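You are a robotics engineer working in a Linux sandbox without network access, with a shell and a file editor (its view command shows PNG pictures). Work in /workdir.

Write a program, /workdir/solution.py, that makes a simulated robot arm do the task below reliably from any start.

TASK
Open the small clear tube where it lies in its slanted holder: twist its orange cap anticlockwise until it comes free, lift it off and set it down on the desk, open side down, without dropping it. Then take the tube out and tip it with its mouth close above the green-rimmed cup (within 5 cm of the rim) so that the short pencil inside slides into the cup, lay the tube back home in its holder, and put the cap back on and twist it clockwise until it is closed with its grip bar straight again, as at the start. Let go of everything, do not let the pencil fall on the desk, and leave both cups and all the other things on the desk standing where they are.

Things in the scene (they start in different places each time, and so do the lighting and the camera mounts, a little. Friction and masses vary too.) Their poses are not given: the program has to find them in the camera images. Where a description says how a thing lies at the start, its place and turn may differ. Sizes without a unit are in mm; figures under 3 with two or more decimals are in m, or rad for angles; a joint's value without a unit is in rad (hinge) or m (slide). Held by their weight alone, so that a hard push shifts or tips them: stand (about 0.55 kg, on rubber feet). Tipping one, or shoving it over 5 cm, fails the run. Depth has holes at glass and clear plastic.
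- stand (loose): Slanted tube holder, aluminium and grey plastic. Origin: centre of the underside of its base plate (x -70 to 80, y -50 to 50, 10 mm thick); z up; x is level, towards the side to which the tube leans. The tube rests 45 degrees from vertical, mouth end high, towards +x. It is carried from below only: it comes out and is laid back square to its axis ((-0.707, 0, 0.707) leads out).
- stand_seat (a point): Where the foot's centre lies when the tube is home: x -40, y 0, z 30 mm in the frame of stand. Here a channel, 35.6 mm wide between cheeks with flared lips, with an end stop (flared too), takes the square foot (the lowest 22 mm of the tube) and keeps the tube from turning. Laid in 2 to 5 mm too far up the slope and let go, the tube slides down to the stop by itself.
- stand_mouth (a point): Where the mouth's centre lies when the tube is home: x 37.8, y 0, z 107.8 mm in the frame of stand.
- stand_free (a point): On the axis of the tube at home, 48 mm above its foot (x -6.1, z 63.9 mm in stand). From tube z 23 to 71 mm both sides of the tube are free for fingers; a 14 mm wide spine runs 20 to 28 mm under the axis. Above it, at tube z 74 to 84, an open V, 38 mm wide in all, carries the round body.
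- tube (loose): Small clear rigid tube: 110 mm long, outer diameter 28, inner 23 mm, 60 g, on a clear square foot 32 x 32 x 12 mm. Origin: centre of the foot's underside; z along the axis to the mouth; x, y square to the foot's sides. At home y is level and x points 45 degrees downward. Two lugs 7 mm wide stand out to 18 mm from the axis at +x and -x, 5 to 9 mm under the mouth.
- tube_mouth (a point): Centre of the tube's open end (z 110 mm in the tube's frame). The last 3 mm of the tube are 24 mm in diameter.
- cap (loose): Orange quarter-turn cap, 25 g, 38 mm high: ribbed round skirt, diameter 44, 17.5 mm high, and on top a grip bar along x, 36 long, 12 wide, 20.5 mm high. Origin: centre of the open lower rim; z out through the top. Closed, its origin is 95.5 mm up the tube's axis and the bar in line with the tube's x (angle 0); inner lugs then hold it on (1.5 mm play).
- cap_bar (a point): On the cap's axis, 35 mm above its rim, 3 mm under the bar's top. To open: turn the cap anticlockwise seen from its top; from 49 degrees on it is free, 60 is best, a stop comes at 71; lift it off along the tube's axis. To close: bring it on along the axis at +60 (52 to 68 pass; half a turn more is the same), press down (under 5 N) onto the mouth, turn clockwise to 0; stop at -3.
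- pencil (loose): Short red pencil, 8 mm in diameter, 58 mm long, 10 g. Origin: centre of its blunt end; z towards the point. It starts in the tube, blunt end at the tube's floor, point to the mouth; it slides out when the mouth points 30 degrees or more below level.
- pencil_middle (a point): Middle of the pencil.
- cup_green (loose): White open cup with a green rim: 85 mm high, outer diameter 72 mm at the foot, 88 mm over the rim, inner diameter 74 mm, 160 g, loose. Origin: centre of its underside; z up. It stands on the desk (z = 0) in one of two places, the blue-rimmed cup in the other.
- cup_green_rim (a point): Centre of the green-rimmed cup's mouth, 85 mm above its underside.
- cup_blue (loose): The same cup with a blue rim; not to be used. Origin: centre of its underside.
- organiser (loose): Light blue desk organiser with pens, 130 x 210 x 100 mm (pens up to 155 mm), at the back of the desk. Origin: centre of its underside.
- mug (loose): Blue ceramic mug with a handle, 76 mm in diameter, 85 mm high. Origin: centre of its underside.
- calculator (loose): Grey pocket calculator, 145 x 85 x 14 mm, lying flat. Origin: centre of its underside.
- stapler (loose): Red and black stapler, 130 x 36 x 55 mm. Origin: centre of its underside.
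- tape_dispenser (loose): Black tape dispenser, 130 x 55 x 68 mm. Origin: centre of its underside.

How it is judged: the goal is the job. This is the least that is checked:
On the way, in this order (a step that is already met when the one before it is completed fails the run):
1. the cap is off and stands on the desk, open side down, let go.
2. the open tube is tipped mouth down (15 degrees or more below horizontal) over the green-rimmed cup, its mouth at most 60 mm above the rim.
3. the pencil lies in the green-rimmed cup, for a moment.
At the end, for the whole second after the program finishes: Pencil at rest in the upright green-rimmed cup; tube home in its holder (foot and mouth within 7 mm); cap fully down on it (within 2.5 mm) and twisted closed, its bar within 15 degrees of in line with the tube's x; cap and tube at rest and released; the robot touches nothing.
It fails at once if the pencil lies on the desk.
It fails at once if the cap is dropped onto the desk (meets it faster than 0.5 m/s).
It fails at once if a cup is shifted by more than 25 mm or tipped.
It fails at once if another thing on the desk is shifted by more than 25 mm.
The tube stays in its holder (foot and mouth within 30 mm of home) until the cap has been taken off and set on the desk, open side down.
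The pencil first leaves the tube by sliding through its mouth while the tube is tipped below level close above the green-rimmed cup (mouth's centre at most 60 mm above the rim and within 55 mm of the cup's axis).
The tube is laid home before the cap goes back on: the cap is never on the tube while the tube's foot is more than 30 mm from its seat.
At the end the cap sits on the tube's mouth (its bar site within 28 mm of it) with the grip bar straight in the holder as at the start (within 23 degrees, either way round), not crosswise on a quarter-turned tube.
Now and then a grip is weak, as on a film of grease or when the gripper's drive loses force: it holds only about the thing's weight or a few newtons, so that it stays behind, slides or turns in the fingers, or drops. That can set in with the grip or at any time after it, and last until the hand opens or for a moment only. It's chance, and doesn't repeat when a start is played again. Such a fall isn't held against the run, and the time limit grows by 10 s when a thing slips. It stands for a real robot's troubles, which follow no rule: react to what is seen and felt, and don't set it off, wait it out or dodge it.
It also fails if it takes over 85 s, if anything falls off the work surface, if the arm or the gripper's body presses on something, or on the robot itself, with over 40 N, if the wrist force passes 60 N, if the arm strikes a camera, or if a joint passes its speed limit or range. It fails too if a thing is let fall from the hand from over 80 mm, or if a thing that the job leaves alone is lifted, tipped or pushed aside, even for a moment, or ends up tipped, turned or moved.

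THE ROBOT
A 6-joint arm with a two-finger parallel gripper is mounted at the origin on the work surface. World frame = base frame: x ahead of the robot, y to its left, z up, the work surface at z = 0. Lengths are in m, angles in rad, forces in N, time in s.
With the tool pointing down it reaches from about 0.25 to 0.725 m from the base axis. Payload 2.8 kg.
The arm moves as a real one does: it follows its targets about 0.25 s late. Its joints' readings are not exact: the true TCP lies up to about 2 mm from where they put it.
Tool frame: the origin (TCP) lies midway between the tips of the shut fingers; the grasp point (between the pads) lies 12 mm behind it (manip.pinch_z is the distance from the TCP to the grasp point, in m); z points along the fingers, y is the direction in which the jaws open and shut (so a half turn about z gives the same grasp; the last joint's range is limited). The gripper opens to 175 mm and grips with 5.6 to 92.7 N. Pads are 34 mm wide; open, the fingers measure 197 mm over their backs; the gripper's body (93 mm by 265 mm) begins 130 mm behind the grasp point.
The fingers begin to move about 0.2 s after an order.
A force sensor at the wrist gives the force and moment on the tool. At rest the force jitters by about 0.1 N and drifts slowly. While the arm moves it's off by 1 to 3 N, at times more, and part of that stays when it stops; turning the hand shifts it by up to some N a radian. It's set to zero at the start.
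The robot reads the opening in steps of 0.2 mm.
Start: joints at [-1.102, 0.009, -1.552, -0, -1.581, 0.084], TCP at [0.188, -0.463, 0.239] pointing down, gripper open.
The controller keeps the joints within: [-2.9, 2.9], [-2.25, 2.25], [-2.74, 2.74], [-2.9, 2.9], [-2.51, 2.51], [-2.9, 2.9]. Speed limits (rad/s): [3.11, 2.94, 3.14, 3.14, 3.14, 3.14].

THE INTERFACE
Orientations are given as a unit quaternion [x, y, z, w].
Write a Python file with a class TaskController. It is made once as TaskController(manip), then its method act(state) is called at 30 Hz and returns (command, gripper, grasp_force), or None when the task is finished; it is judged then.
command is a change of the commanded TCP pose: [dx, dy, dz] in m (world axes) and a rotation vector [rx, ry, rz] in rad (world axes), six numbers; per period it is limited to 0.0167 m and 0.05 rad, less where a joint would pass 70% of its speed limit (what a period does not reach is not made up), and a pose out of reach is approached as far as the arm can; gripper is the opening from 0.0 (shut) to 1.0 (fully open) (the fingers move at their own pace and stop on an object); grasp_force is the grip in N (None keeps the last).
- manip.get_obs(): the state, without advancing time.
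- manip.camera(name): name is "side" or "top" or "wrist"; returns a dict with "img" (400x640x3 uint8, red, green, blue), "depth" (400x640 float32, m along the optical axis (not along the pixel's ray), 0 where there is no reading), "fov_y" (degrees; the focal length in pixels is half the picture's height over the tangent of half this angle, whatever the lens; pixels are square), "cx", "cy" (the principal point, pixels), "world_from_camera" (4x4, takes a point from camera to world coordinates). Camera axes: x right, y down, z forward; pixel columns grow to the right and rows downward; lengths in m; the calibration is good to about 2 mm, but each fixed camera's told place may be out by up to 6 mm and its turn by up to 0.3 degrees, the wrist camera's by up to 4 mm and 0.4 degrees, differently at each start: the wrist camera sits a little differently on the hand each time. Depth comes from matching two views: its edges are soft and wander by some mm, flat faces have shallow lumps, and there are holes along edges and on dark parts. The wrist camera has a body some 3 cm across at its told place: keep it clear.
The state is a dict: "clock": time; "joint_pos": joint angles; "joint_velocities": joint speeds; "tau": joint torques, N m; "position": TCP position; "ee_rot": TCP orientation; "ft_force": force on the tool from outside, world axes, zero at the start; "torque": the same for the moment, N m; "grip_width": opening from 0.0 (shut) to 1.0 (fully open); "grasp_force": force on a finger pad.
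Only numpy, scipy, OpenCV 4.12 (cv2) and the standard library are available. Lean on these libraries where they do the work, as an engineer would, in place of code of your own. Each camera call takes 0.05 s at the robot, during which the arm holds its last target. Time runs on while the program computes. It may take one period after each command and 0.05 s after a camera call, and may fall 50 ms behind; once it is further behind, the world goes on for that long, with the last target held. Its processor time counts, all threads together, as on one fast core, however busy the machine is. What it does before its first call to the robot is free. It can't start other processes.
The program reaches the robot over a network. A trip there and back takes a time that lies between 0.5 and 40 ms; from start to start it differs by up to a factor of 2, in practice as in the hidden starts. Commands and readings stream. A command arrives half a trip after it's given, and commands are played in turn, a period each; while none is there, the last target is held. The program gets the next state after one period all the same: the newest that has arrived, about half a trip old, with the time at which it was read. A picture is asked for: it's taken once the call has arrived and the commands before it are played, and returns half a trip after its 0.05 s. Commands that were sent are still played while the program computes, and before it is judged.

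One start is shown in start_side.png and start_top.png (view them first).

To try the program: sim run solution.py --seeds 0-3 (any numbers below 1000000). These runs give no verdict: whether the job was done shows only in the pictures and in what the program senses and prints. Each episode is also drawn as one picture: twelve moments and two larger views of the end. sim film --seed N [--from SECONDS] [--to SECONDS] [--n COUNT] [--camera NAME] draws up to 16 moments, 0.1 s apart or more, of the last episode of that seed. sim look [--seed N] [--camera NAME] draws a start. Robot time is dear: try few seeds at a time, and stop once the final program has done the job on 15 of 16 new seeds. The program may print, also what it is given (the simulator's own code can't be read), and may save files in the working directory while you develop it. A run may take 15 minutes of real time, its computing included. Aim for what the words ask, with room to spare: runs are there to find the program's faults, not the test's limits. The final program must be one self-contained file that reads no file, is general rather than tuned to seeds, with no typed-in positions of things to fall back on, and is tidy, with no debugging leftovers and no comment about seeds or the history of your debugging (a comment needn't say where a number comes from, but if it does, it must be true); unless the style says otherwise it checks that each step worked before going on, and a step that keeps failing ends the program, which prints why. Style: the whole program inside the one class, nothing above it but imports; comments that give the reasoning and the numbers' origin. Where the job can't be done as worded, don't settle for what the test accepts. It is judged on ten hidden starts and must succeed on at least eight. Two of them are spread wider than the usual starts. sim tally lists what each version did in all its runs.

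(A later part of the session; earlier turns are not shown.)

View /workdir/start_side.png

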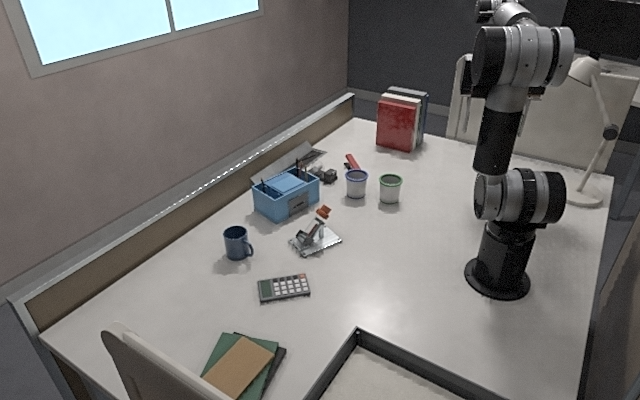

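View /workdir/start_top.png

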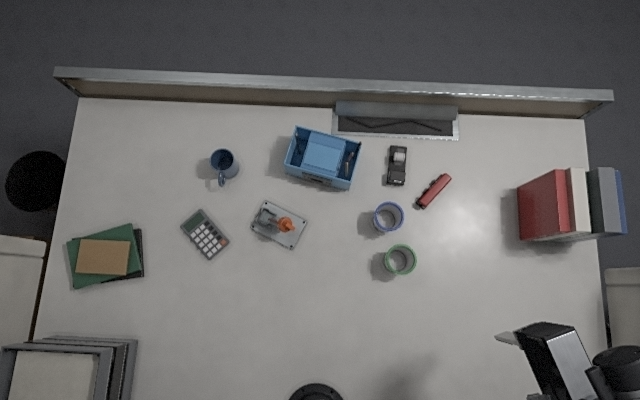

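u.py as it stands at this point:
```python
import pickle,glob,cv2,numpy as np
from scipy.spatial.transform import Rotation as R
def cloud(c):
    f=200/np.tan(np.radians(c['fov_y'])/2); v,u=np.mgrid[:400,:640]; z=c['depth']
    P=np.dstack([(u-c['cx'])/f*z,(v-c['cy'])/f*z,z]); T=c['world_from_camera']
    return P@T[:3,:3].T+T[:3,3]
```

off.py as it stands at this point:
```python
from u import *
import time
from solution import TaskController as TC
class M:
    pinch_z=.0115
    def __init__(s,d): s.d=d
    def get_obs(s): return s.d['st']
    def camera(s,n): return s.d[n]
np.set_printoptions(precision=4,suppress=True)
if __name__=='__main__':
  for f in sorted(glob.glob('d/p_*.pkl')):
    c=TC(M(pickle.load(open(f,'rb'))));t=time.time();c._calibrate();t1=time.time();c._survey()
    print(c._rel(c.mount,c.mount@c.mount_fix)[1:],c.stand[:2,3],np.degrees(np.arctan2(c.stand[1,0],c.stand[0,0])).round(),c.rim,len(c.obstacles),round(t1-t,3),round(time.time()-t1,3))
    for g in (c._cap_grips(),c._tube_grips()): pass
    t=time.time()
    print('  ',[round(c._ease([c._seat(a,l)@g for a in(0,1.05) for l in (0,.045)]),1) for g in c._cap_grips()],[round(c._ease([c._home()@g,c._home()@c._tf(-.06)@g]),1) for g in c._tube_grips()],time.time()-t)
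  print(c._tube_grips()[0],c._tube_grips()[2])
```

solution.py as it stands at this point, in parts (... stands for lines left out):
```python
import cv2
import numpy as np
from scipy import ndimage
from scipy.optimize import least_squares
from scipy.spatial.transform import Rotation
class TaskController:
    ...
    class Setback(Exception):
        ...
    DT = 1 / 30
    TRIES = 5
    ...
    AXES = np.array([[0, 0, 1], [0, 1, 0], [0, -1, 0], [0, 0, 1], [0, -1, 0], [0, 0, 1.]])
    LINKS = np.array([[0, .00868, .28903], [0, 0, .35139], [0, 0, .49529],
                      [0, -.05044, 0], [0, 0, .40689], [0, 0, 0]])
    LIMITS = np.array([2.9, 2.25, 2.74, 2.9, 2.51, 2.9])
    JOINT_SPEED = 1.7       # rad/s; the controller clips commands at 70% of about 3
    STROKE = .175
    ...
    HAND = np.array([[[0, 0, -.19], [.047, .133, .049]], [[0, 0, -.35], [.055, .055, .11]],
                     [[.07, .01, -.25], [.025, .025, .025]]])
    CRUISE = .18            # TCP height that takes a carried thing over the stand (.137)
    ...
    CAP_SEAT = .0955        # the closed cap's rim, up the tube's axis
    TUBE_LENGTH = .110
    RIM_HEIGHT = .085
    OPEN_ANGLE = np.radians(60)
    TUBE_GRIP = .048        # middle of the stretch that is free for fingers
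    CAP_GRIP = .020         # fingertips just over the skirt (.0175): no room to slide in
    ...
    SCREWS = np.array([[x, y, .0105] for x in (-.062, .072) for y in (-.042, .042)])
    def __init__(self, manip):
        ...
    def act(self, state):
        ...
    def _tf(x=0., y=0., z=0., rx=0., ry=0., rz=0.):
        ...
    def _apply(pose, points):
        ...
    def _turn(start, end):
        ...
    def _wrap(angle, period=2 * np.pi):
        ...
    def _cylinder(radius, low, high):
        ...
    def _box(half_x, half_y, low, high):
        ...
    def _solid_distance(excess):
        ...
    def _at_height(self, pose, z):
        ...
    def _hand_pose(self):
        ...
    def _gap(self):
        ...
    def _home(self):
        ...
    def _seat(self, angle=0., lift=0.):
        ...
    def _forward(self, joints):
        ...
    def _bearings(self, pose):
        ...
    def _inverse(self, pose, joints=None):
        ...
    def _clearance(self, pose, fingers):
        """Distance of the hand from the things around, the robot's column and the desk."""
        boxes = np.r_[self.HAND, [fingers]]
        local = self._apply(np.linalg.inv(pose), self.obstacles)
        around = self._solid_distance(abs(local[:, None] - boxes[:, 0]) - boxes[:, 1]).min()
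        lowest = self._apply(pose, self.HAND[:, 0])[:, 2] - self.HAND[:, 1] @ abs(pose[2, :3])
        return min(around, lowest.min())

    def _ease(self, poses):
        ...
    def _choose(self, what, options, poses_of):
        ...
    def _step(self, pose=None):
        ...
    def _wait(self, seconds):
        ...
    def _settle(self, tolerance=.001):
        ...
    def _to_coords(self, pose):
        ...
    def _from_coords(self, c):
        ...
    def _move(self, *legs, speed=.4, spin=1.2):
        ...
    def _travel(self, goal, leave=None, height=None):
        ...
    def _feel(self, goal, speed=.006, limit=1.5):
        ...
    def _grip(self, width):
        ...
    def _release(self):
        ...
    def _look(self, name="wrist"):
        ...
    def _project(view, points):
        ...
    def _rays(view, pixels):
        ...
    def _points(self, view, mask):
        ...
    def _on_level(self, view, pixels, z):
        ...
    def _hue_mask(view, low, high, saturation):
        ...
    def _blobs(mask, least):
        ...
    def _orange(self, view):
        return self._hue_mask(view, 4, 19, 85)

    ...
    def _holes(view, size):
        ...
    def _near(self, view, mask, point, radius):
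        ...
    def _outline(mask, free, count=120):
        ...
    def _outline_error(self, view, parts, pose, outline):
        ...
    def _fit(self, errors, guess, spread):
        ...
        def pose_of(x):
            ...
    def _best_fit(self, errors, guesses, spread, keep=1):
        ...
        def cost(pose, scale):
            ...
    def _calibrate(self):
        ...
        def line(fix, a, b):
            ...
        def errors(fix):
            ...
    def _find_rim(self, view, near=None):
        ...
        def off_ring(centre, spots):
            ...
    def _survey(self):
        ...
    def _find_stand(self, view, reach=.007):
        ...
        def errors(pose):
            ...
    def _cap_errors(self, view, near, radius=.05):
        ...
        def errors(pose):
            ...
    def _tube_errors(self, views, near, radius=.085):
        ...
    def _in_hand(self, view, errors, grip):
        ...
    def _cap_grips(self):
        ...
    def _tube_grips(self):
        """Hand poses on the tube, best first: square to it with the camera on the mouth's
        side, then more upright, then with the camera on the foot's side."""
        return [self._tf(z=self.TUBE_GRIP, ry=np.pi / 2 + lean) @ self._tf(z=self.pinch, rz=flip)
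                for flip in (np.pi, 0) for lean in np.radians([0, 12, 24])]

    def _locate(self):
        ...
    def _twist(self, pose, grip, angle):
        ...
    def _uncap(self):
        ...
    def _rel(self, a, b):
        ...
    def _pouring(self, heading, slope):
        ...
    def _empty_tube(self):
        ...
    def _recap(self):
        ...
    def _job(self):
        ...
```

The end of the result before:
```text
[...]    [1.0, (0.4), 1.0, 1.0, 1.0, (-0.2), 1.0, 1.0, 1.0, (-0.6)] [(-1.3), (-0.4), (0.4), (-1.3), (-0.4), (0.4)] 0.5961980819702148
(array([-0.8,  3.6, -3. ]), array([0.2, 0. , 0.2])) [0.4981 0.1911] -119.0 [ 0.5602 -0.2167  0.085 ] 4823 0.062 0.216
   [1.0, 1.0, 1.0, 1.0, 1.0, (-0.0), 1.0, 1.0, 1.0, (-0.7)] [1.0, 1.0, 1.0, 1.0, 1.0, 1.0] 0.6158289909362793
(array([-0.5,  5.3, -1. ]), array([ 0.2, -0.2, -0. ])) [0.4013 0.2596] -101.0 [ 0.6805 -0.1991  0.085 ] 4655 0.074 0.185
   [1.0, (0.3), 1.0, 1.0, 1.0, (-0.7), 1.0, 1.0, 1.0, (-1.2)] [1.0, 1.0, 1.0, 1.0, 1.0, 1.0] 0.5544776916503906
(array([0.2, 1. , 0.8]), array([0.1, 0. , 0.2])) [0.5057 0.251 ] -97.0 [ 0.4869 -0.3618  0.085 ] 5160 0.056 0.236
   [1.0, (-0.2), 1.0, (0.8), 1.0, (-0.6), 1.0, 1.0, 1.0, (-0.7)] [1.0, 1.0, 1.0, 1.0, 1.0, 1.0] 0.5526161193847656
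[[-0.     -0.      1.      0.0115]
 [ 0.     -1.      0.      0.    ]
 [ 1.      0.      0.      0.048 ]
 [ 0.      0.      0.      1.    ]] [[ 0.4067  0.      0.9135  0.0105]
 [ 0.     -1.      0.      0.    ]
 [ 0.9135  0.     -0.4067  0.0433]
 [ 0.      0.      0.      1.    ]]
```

```bash
cd /workdir; python3 - <<'E'
s=open('solution.py').read()
s=s.replace('''        local = self._apply(np.linalg.inv(pose), self.obstacles)
        around = self._solid_distance(abs(local[:, None] - boxes[:, 0]) - boxes[:, 1]).min()
        lowest = self._apply(pose, self.HAND[:, 0])[:, 2] - self.HAND[:, 1] @ abs(pose[2, :3])
        return min(around, lowest.min())
''','''        centres, extents = self._apply(pose, boxes[:, 0]), boxes[:, 1] @ abs(pose[:3, :3]).T
        clearance = (centres - extents)[:-1, 2].min()
        for box, centre, extent in zip(boxes, centres, extents):
            close = self.obstacles[self.obstacles[:, 2] > centre[2] - extent[2] - .03]
            close = close[(abs(close - centre) < extent + .03).all(1)]
            excess = abs((close - centre) @ pose[:3, :3]) - box[1]
            clearance = self._solid_distance(excess).min(initial=clearance)
        return clearance
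''').replace("np.radians([0, 12, 24])]","np.radians([0, 12, 24, 32])]")
open('solution.py','w').write(s)
E
cat > hook.txt <<'E'

import pickle as _pk, time as _tm, traceback as _tb
_Base = TaskController
class TaskController(_Base):
    def __init__(s, manip):
        s._log=[]; s._views=[]; s._id='%d'%(_tm.time()*1000); super().__init__(manip); print('id',s._id)
    def _look(s,name='wrist'):
        v=super()._look(name); s._views.append((s.state['clock'],name,v,s.state)); return v
    def act(s,st):
        try: r=super().act(st)
        except Exception: print(_tb.format_exc()); r=None
        s._log.append((st,s.target,s.opening))
        if r is None: _pk.dump((s._log,s._views,{k:v for k,v in s.__dict__.items() if isinstance(v,np.ndarray)}),open('d/r_%s.pkl'%s._id,'wb'))
        return r
E
cat > go.sh <<'E'
cat solution.py hook.txt $2 > dev.py; sim run dev.py --seeds $1
E
sh go.sh 0
```

```text
seed 0: ran (46.02 s, 0.12 s of it while the program computed)
  peaks (forces smoothed over 0.04 s; joint_speed as a share of its limit): {'wrist_N': 14.07, 'joint_speed': 0.54}
  printed:
    id 1799215610689
    stand 4 (4.5, array([-0.1, -0.2,  0.3]), array([ 0. ,  0. , -0.2]))
    cap 0.8497652582159625 (4.5, array([-0.3,  0.2,  0.1]), array([ 0., -0.,  0.]))
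    held (9.5, array([-0.4, -0.2,  0.7]), array([ 0.,  5., -0.]))
    held (11.8, array([-2. , -0.3,  0.2]), array([-0. ,  5.8,  0. ]))
    touch True 0.0008313071066213089
    parked 0.9515418502202643 (14.8, array([ 0.6,  1. , -1.8]), array([0.9, 4.7, 0.5]))
    stand 2 (17.1, array([ 0.6,  0.6, -0.1]), array([0. , 0. , 0.4]))
    tube 1.0 (17.1, array([ 3.9, -0.3, -0.5]), array([0.2, 0.2, 0.2]))
    held (20.0, array([ 0. , -0.4, -2.5]), array([0. , 3.1, 0. ]))
    held (22.0, array([ 0.1, -0.4, -3. ]), array([ 0. ,  3.2, -0. ])) rim [ 0.5439204  -0.09421902  0.085     ] [ 0.53878072 -0.09311602  0.085     ] 0.0
    stand 2 (27.7, array([0.2, 0.1, 0. ]), array([ 0. ,  0. , -0.1]))
    held (27.7, array([ 0. , -0.4, -2.8]), array([0. , 3.1, 0. ]))
    touch True (30.1, array([2.9, 0.4, 0.1]), array([-0.1, -0. , -0. ]))
    tube 0.9907407407407407 (31.4, array([ 2.1, -0.4,  0.6]), array([ 0.2,  0.4, -0.5]))
    parked 0.9103139013452914 (33.9, array([ 0.5,  1. , -1.8]), array([ 0. , -0. ,  3.2]))
    stand 3 (37.8, array([-0.2, -1.2, -0.1]), array([0. , 0. , 0.2])) seat (37.8, array([ 0. , -0.9,  0.1]), array([-0.2,  0.4,  0.4]))
    held (37.8, array([ 1.2, -0. ,  1.2]), array([ 0. ,  5.5, -0. ]))
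    touch False (39.9, array([-0.2, -0.1, -4.4]), array([-0.,  0.,  0.]))
    touch True (41.2, array([-0.1, -0.1,  0. ]), array([-0.,  0., -0.]))
    cap 0.8244897959183674 (44.5, array([-1.4,  0.7, -0.5]), array([-0. ,  0. , -0.1]))
seed 0 drawn, picture: /workdir/pics/film_10_0.png
1 run
```

View /workdir/pics/film_10_0.png

```bash
cd /workdir; cat > show.py <<'E'
from u import *
import sys
def load(i): return pickle.load(open(sorted(glob.glob('d/r_*%s.pkl'%i))[-1],'rb'))
if __name__=='__main__':
    log,views,at=load(sys.argv[1]); t0,t1=(float(sys.argv[2]),float(sys.argv[3])) if len(sys.argv)>2 else (1,999)
    ims=[]
    for t,n,v,s in views:
        if not t0<=t<=t1: continue
        im=v['img'][...,::-1].copy(); h=cv2.morphologyEx(np.uint8(v['depth']==0),cv2.MORPH_OPEN,np.ones((5,5),'u1'))
        if n=='wrist':
            sl=np.s_[50:310,205:405];im=cv2.resize(im[sl],None,fx=1.6,fy=1.6,interpolation=cv2.INTER_CUBIC)
            for m,c in((h,(255,255,0)),(v['free'],(0,255,0))):
                cv2.drawContours(im,cv2.findContours(cv2.resize(m[sl],im.shape[1::-1],interpolation=0),cv2.RETR_LIST,1)[0],-1,c,1)
        else: im=cv2.resize(im[:,150:490],(320,416))
        cv2.putText(im,'%.1f'%t,(5,20),0,.7,(0,0,255),2);ims.append(im)
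    while len(ims)%6: ims.append(ims[0]*0)
    cv2.imwrite('a.png',np.vstack([np.hstack(ims[i:i+6]) for i in range(0,len(ims),6)]))
    W=1800;im=np.full((700,W,3),255,'u1');t=np.array([l[0]['clock'] for l in log]);t0=max(t0,0);t1=min(t1,t[-1]);X=(t-t0)/(t1-t0)*W
    F=np.array([R.from_quat(l[0]['ee_rot']).inv().apply(l[0]['ft_force']) for l in log])
    for f in range(-15,16,5): cv2.line(im,(0,250-f*15),(W,250-f*15),(200,200,200))
    for k in range(int(t0),int(t1)+1): x=int((k-t0)/(t1-t0)*W);cv2.line(im,(x,0),(x,700),(225,225,225));cv2.putText(im,str(k),(x,15),0,.4,(0,0,0))
    for k,c in enumerate([(0,0,255),(0,160,0),(255,0,0)]): cv2.polylines(im,[np.int32(np.c_[X,250-F[:,k]*15])],0,c)
    cv2.polylines(im,[np.int32(np.c_[X,[690-l[0]['grip_width']*175*3 for l in log]])],0,(0,0,0))
    cv2.polylines(im,[np.int32(np.c_[X,[690-l[0]['grasp_force']*3 for l in log]])],0,(255,0,255))
    cv2.imwrite('b.png',im)
E
python3 show.py 610689
```

View /workdir/a.png

View /workdir/b.png

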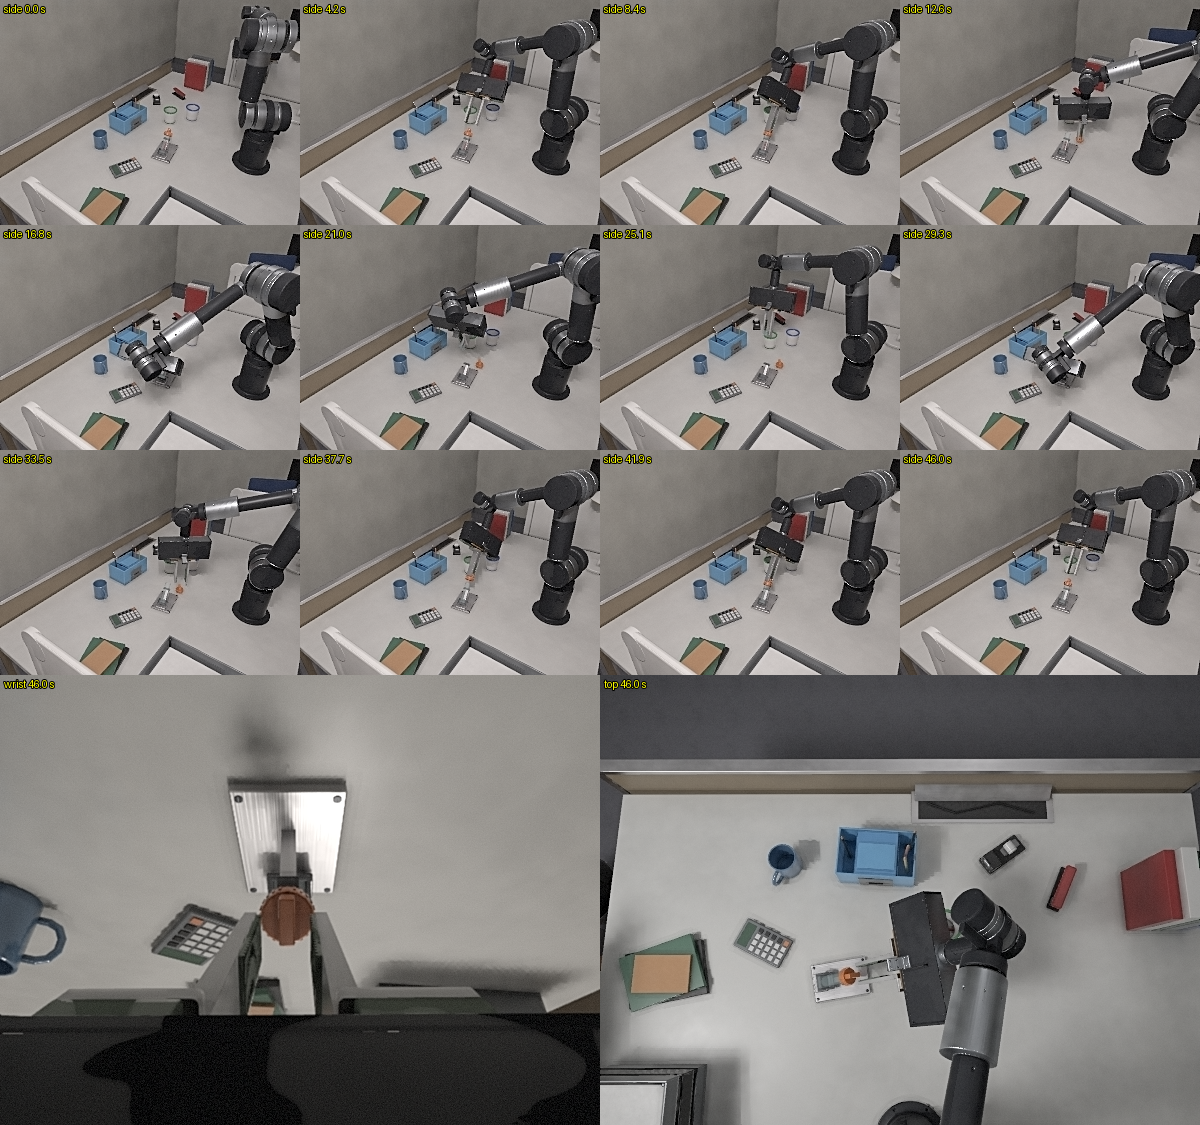

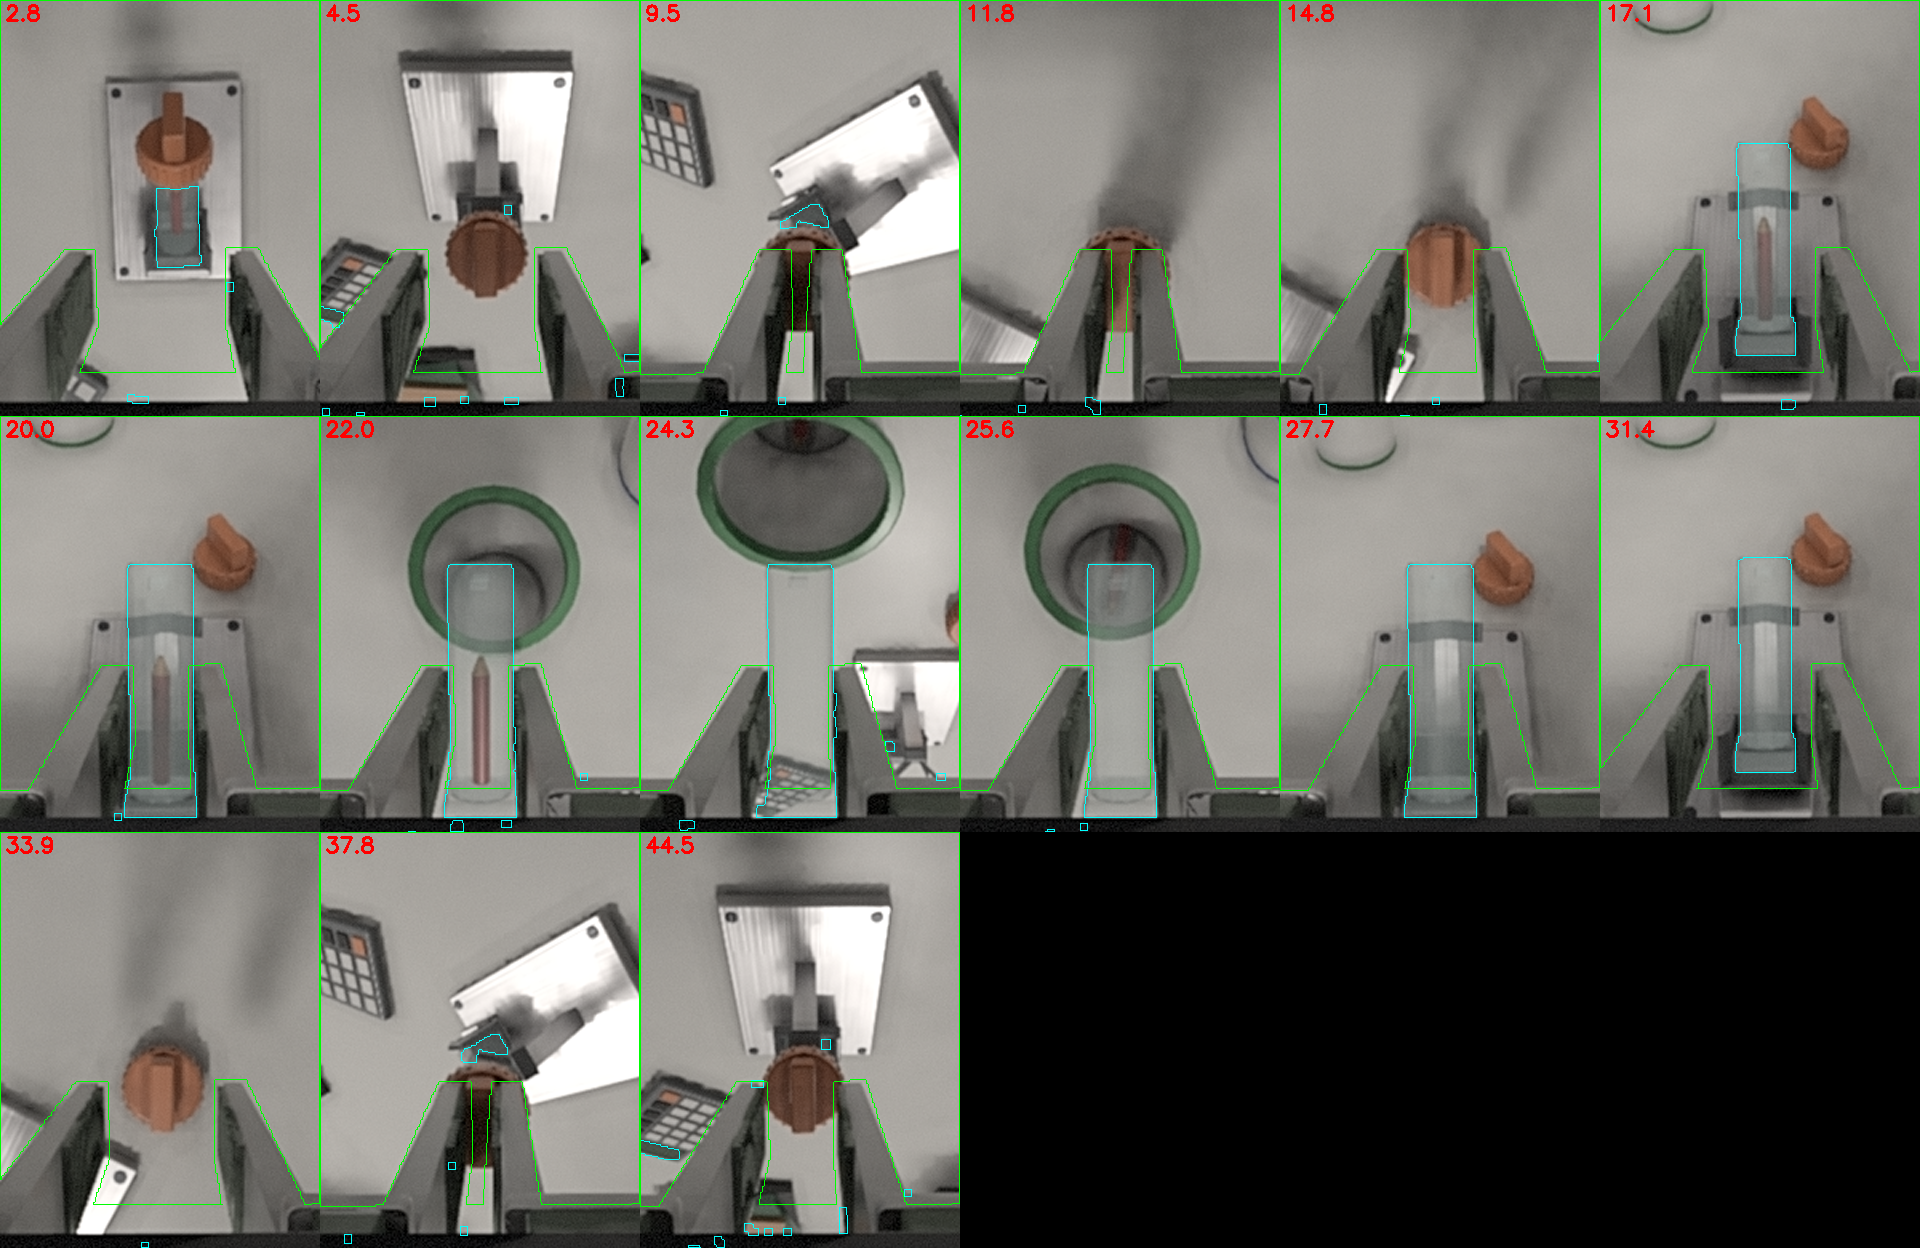

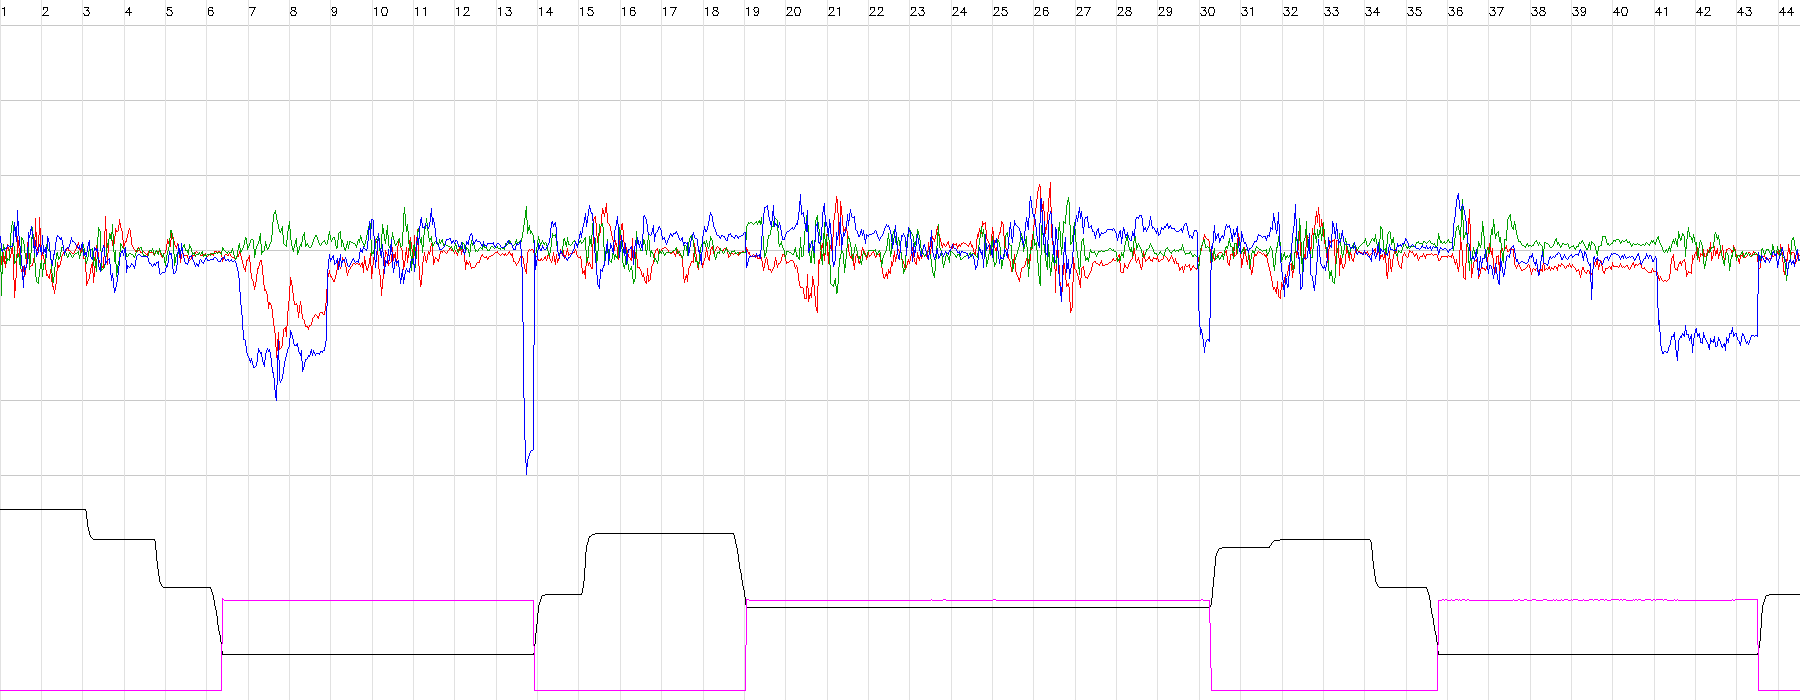

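```bash
cd /workdir; cat > t1.py <<'E'
from show import *
from off import *
log,views,at=load('610689')
c=TC(M({'st':log[0][0]}));c.__dict__.update(at)
V={round(t,1):v for t,n,v,s in views}
ims=[]
for t,g in((4.5,c._seat()),(33.9,c.cap),(14.8,c.cap),(2.8,c._seat()),(17.1,c.cap)):
    v=V[t];e=c._cap_errors(v,g[:3,3])
    p,sh=c._fit(e,g,[.01,.01,.01,.3,.3,.3]);print(t,sh,c._rel(g,p)[1:])
    u=c._project(v,g[:3,3]).astype(int);sl=np.s_[u[1]-40:u[1]+40,u[0]-40:u[0]+40]
    im=cv2.resize(v['img'][sl][...,::-1],None,fx=5,fy=5,interpolation=cv2.INTER_CUBIC)
    cv2.drawContours(im,cv2.findContours(cv2.resize(np.uint8(c._orange(v)[sl]),None,fx=5,fy=5,interpolation=0),cv2.RETR_LIST,1)[0],-1,(0,255,0),1)
    for part in c.cap_parts:
        for q in (c._project(v,c._apply(g,part))-u+40.5)*5: cv2.circle(im,tuple(q.astype(int).tolist()),2,(255,0,0),-1)
    P=v['pose'][:3,3]+c._rays(v,c.pixels)*v['depth'][...,None];Z=c._apply(np.linalg.inv(g),P)[...,2][sl]
    z=cv2.applyColorMap(np.clip((Z-.005)/.04*255,0,255).astype('u1'),cv2.COLORMAP_TURBO)
    ims.append(np.vstack([im,cv2.resize(z,None,fx=5,fy=5,interpolation=0)]))
    if t in(4.5,33.9): print((Z[::2,40]*1e3).round(1),(Z[::2,26]*1e3).round(1))
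cv2.imwrite('a.png',np.hstack(ims))
for t in(17.1,31.4):
    v=V[t];h=c._home();e=c._tube_errors([v],h[:3,3]+h[:3,2]*.055);print(np.percentile(e(h),[5,25,50,75,95]))
    m=c._holes(v,5);rows=np.where(m[:,290:330].sum(1)>15)[0];print(rows[0],[r for r in rows if r<290][-1],m[170:240:10,280:340].sum(1),c._project(v,c._apply(h,[[-.012,0,.11],[.012,0,.11],[-.014,0,.107],[.016,0,0],[-.016,0,0],[0,.014,.06],[0,-.014,.06]])))
E
python3 t1.py
```

View /workdir/a.png

```text
4.5 0.8826291079812206 (array([-0.9,  0.4,  0. ]), array([ 0.7,  8.2, -1.2]))
[ -24.3  -23.1  -22.2  -19.3  -14.5  -12.2  -12.3  -11.3   -9.9    3.
   14.3   17.3   23.5   34.2   36.3   36.5   36.5   36.7   37.6   36.7
   36.    36.3   37.3   37.5   37.7   38.    37.1   37.9   37.6   37.3
   37.9   38.2   39.    37.8   35.8  306.   306.  -247.2 -257.7 -262.1] [ -97.  -100.6 -100.4  -92.7  -79.1  -72.9  -75.1  -78.1  -78.3  -76.3
  -65.4  -33.6    2.3   12.9   15.4   17.8   17.2   18.    17.    17.7
   17.4   19.5   17.    17.2   18.1   17.9   16.7   16.9   16.7   18.3
   16.4   -8.   306.   306.  -224.3 -241.8 -248.5 -256.2 -262.3 -266.5]
33.9 0.9641255605381166 (array([ 0.3,  0.8, -1.8]), array([-0.7,  5.5,  3.2]))
[-2.3 -2.8 -2.4 -3.  -1.7 -2.4 -0.7 -3.   0.1  5.4 11.4 15.8 20.  27.1
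 33.4 36.6 36.2 37.1 35.2 36.4 34.5 36.3 34.9 35.6 36.1 35.6 35.9 37.4
 35.  36.4 36.8 35.6 36.3 36.7 36.5 22.3  2.7 -0.9 -0.1 -1.7] [-2.2 -1.9 -3.3 -2.8 -2.1 -2.8 -0.8 -1.4 -1.7 -0.4  7.6 13.  16.  15.3
 15.9 15.1 16.3 17.  15.  16.  16.2 16.2 15.8 17.7 16.6 15.5 16.6 16.3
 15.9 16.1 16.6 15.8  9.7  1.5 -2.6 -1.6 -2.1 -2.4 -1.9 -0.2]
14.8 0.9559471365638766 (array([ 0.6,  1.1, -1.8]), array([ 1. ,  4.5, -0.3]))
2.8 0.9212962962962963 (array([ 1. ,  0.2, -1. ]), array([ 0.3,  6. , -0.6]))
17.1 0.9288702928870293 (array([ 1.7,  2. , -2.8]), array([ 2.1,  2.5, -5.2]))
[-1.5826 -0.9929 -0.3991  0.0691  0.6093]
139 271 [33 33 33 32 32 32 32] [[306.2396 139.5414]
 [306.9289 138.1152]
 [306.2512 143.5706]
 [309.2721 258.471 ]
 [308.6606 273.0681]
 [291.1322 198.9526]
 [324.3114 198.4909]]
[-2.0872 -0.5421 -0.2744  0.5011  0.9151]
138 272 [34 34 34 33 33 33 33] [[307.0618 139.62  ]
 [307.8375 138.2194]
 [307.0414 143.6899]
 [309.4388 259.7554]
 [308.6426 274.5903]
 [291.4592 199.5537]
 [324.9789 199.3159]]
```

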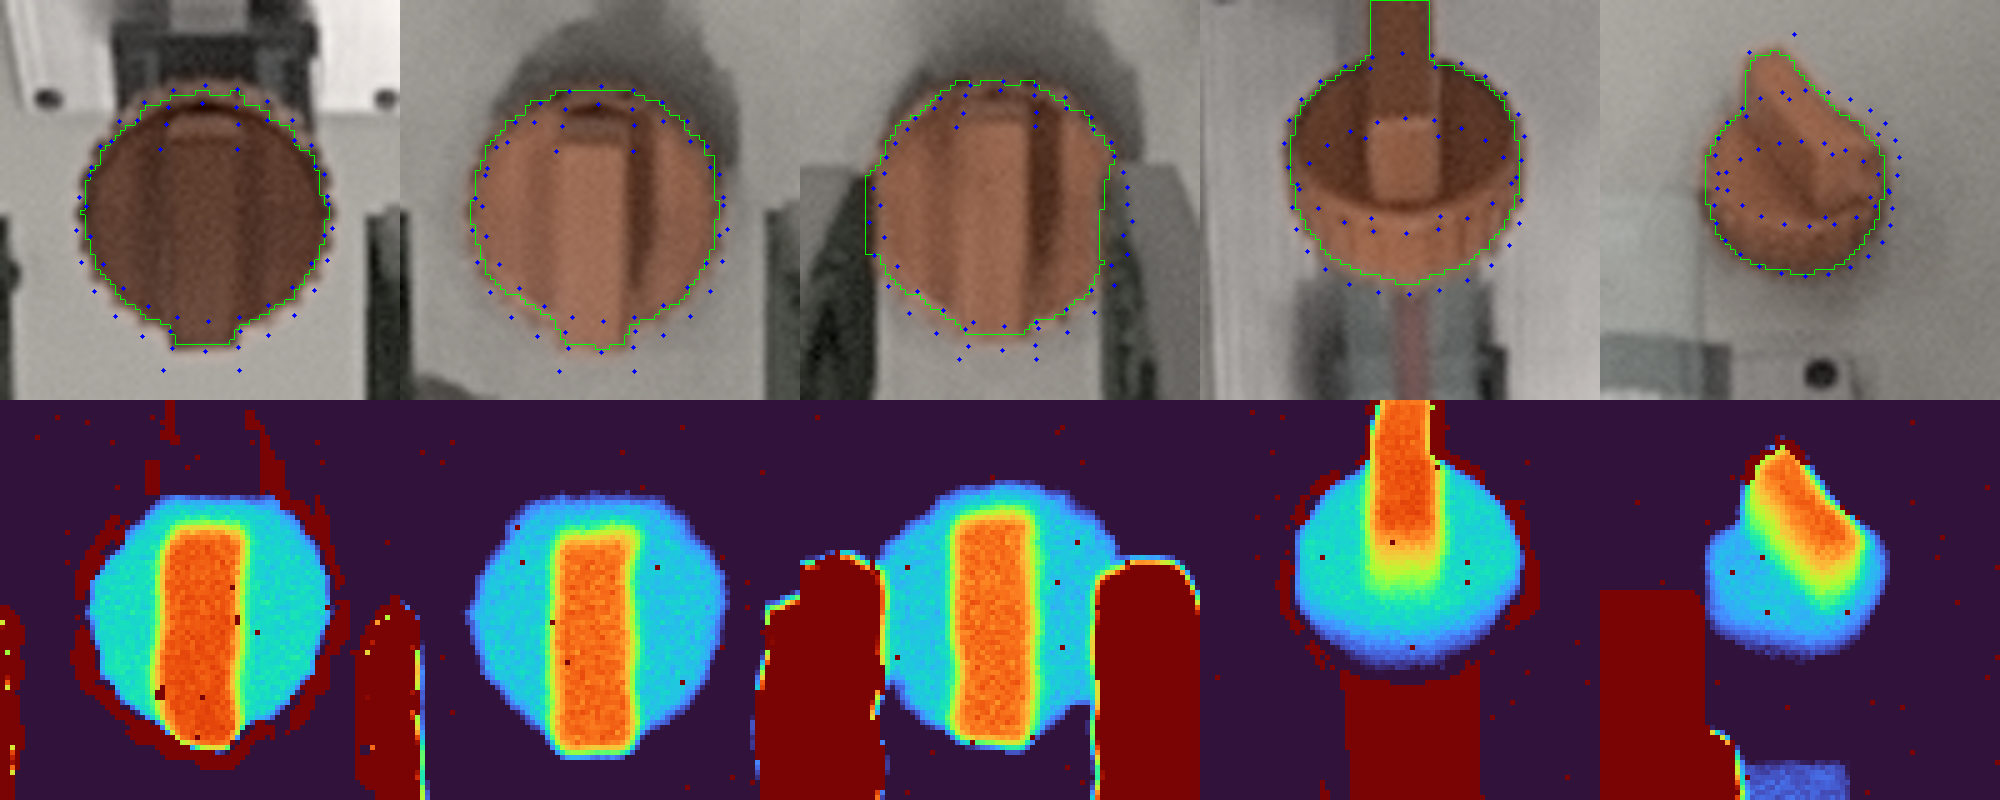

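```bash
cd /workdir; python3 - <<'E'
s=open('solution.py').read()
s=s.replace('''        return self._hue_mask(view, 4, 19, 85)
''','''        """The cap's pixels. Hue finds its core; the edge is put where red minus blue has
        fallen half way, which does not depend on how bright the background is."""
        if "orange" not in view:
            chroma = cv2.GaussianBlur(np.float32(view["img"][..., 0]) - view["img"][..., 2],
                                      (3, 3), .6)
            chroma -= np.median(chroma[::8, ::8])
            core = self._hue_mask(view, 4, 19, 85) & (chroma > 12)
            level = cv2.dilate(chroma * core, np.ones((5, 5), np.uint8))
            view["orange"] = (level > 0) & (chroma > level / 2)
        return view["orange"]
''')
open('solution.py','w').write(s)
E
cat >> t1.py <<'E'
print()
for t,g in((4.5,c._seat()),(44.5,c._seat()),(33.9,c.cap),(14.8,c.cap),(2.8,c._seat()),(17.1,c.cap)):
  for r,L,H in((.0216,.018,.038),(.0212,.017,.0375)):
    c.cap_parts=[c._cylinder(r,0,.0175),c._box(L,.006,.0175,H)]
    e=c._cap_errors(V[t],g[:3,3]);p,sh=c._fit(e,g,[.01,.01,.01,.3,.3,.3]);p2,_=c._fit(e,g,[.01,.01,.01,0,0,.3]);print(t,round(sh,2),c._rel(g,p)[1:],c._rel(g,p2)[1],np.median(e(p2)[:70]).round(2))
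E
python3 t1.py | tail -13
```

View /workdir/a.png

```text

4.5 0.99 (array([ 0.8, -0.1, -0.3]), array([ 0.7,  2.8, -3.1])) [ 1.2 -0.3 -0.4] -0.17
4.5 1.0 (array([ 1.1, -0. , -0.2]), array([ 1. ,  0.6, -0.1])) [ 1.2 -0.2 -0.3] 0.25
44.5 1.0 (array([ 0.5,  0.5, -0.3]), array([ 0.9,  3.4, -0.8])) [ 0.9  0.4 -0.4] -0.37
44.5 1.0 (array([ 1. ,  0.6, -0.3]), array([ 1.1,  0.8, -0.8])) [ 1.1  0.5 -0.3] 0.12
33.9 1.0 (array([ 0.6,  1.1, -1.6]), array([0.4, 2.7, 0.3])) [ 1.   1.  -1.7] -0.2
33.9 0.99 (array([ 0.9,  1. , -1.6]), array([ 0.2,  0.2, -2.4])) [ 1.   1.  -1.5] 0.29
14.8 1.0 (array([ 1.1,  1.3, -1.9]), array([ 1.1,  1.2, -3. ])) [ 1.3  1.1 -1.8] -0.13
14.8 1.0 (array([ 1.5,  1.2, -1.8]), array([ 0.8, -1.4, -2.4])) [ 1.2  1.1 -1.6] 0.44
2.8 0.96 (array([ 0.9,  0.2, -0.9]), array([ 0.3,  5.5, -0.2])) [ 2.2 -0.  -0.6] -0.61
2.8 0.97 (array([ 1.2,  0.2, -0.8]), array([ 0.4,  4.9, -0.4])) [ 2.2 -0.  -0.5] -0.17
17.1 1.0 (array([ 1.9,  1.8, -2.6]), array([0.4, 0.6, 0.2])) [ 2.1  1.7 -2.5] -0.45
17.1 1.0 (array([ 1.8,  1.9, -2.4]), array([0.6, 1.2, 1.1])) [ 2.1  1.7 -2.4] -0.12
```

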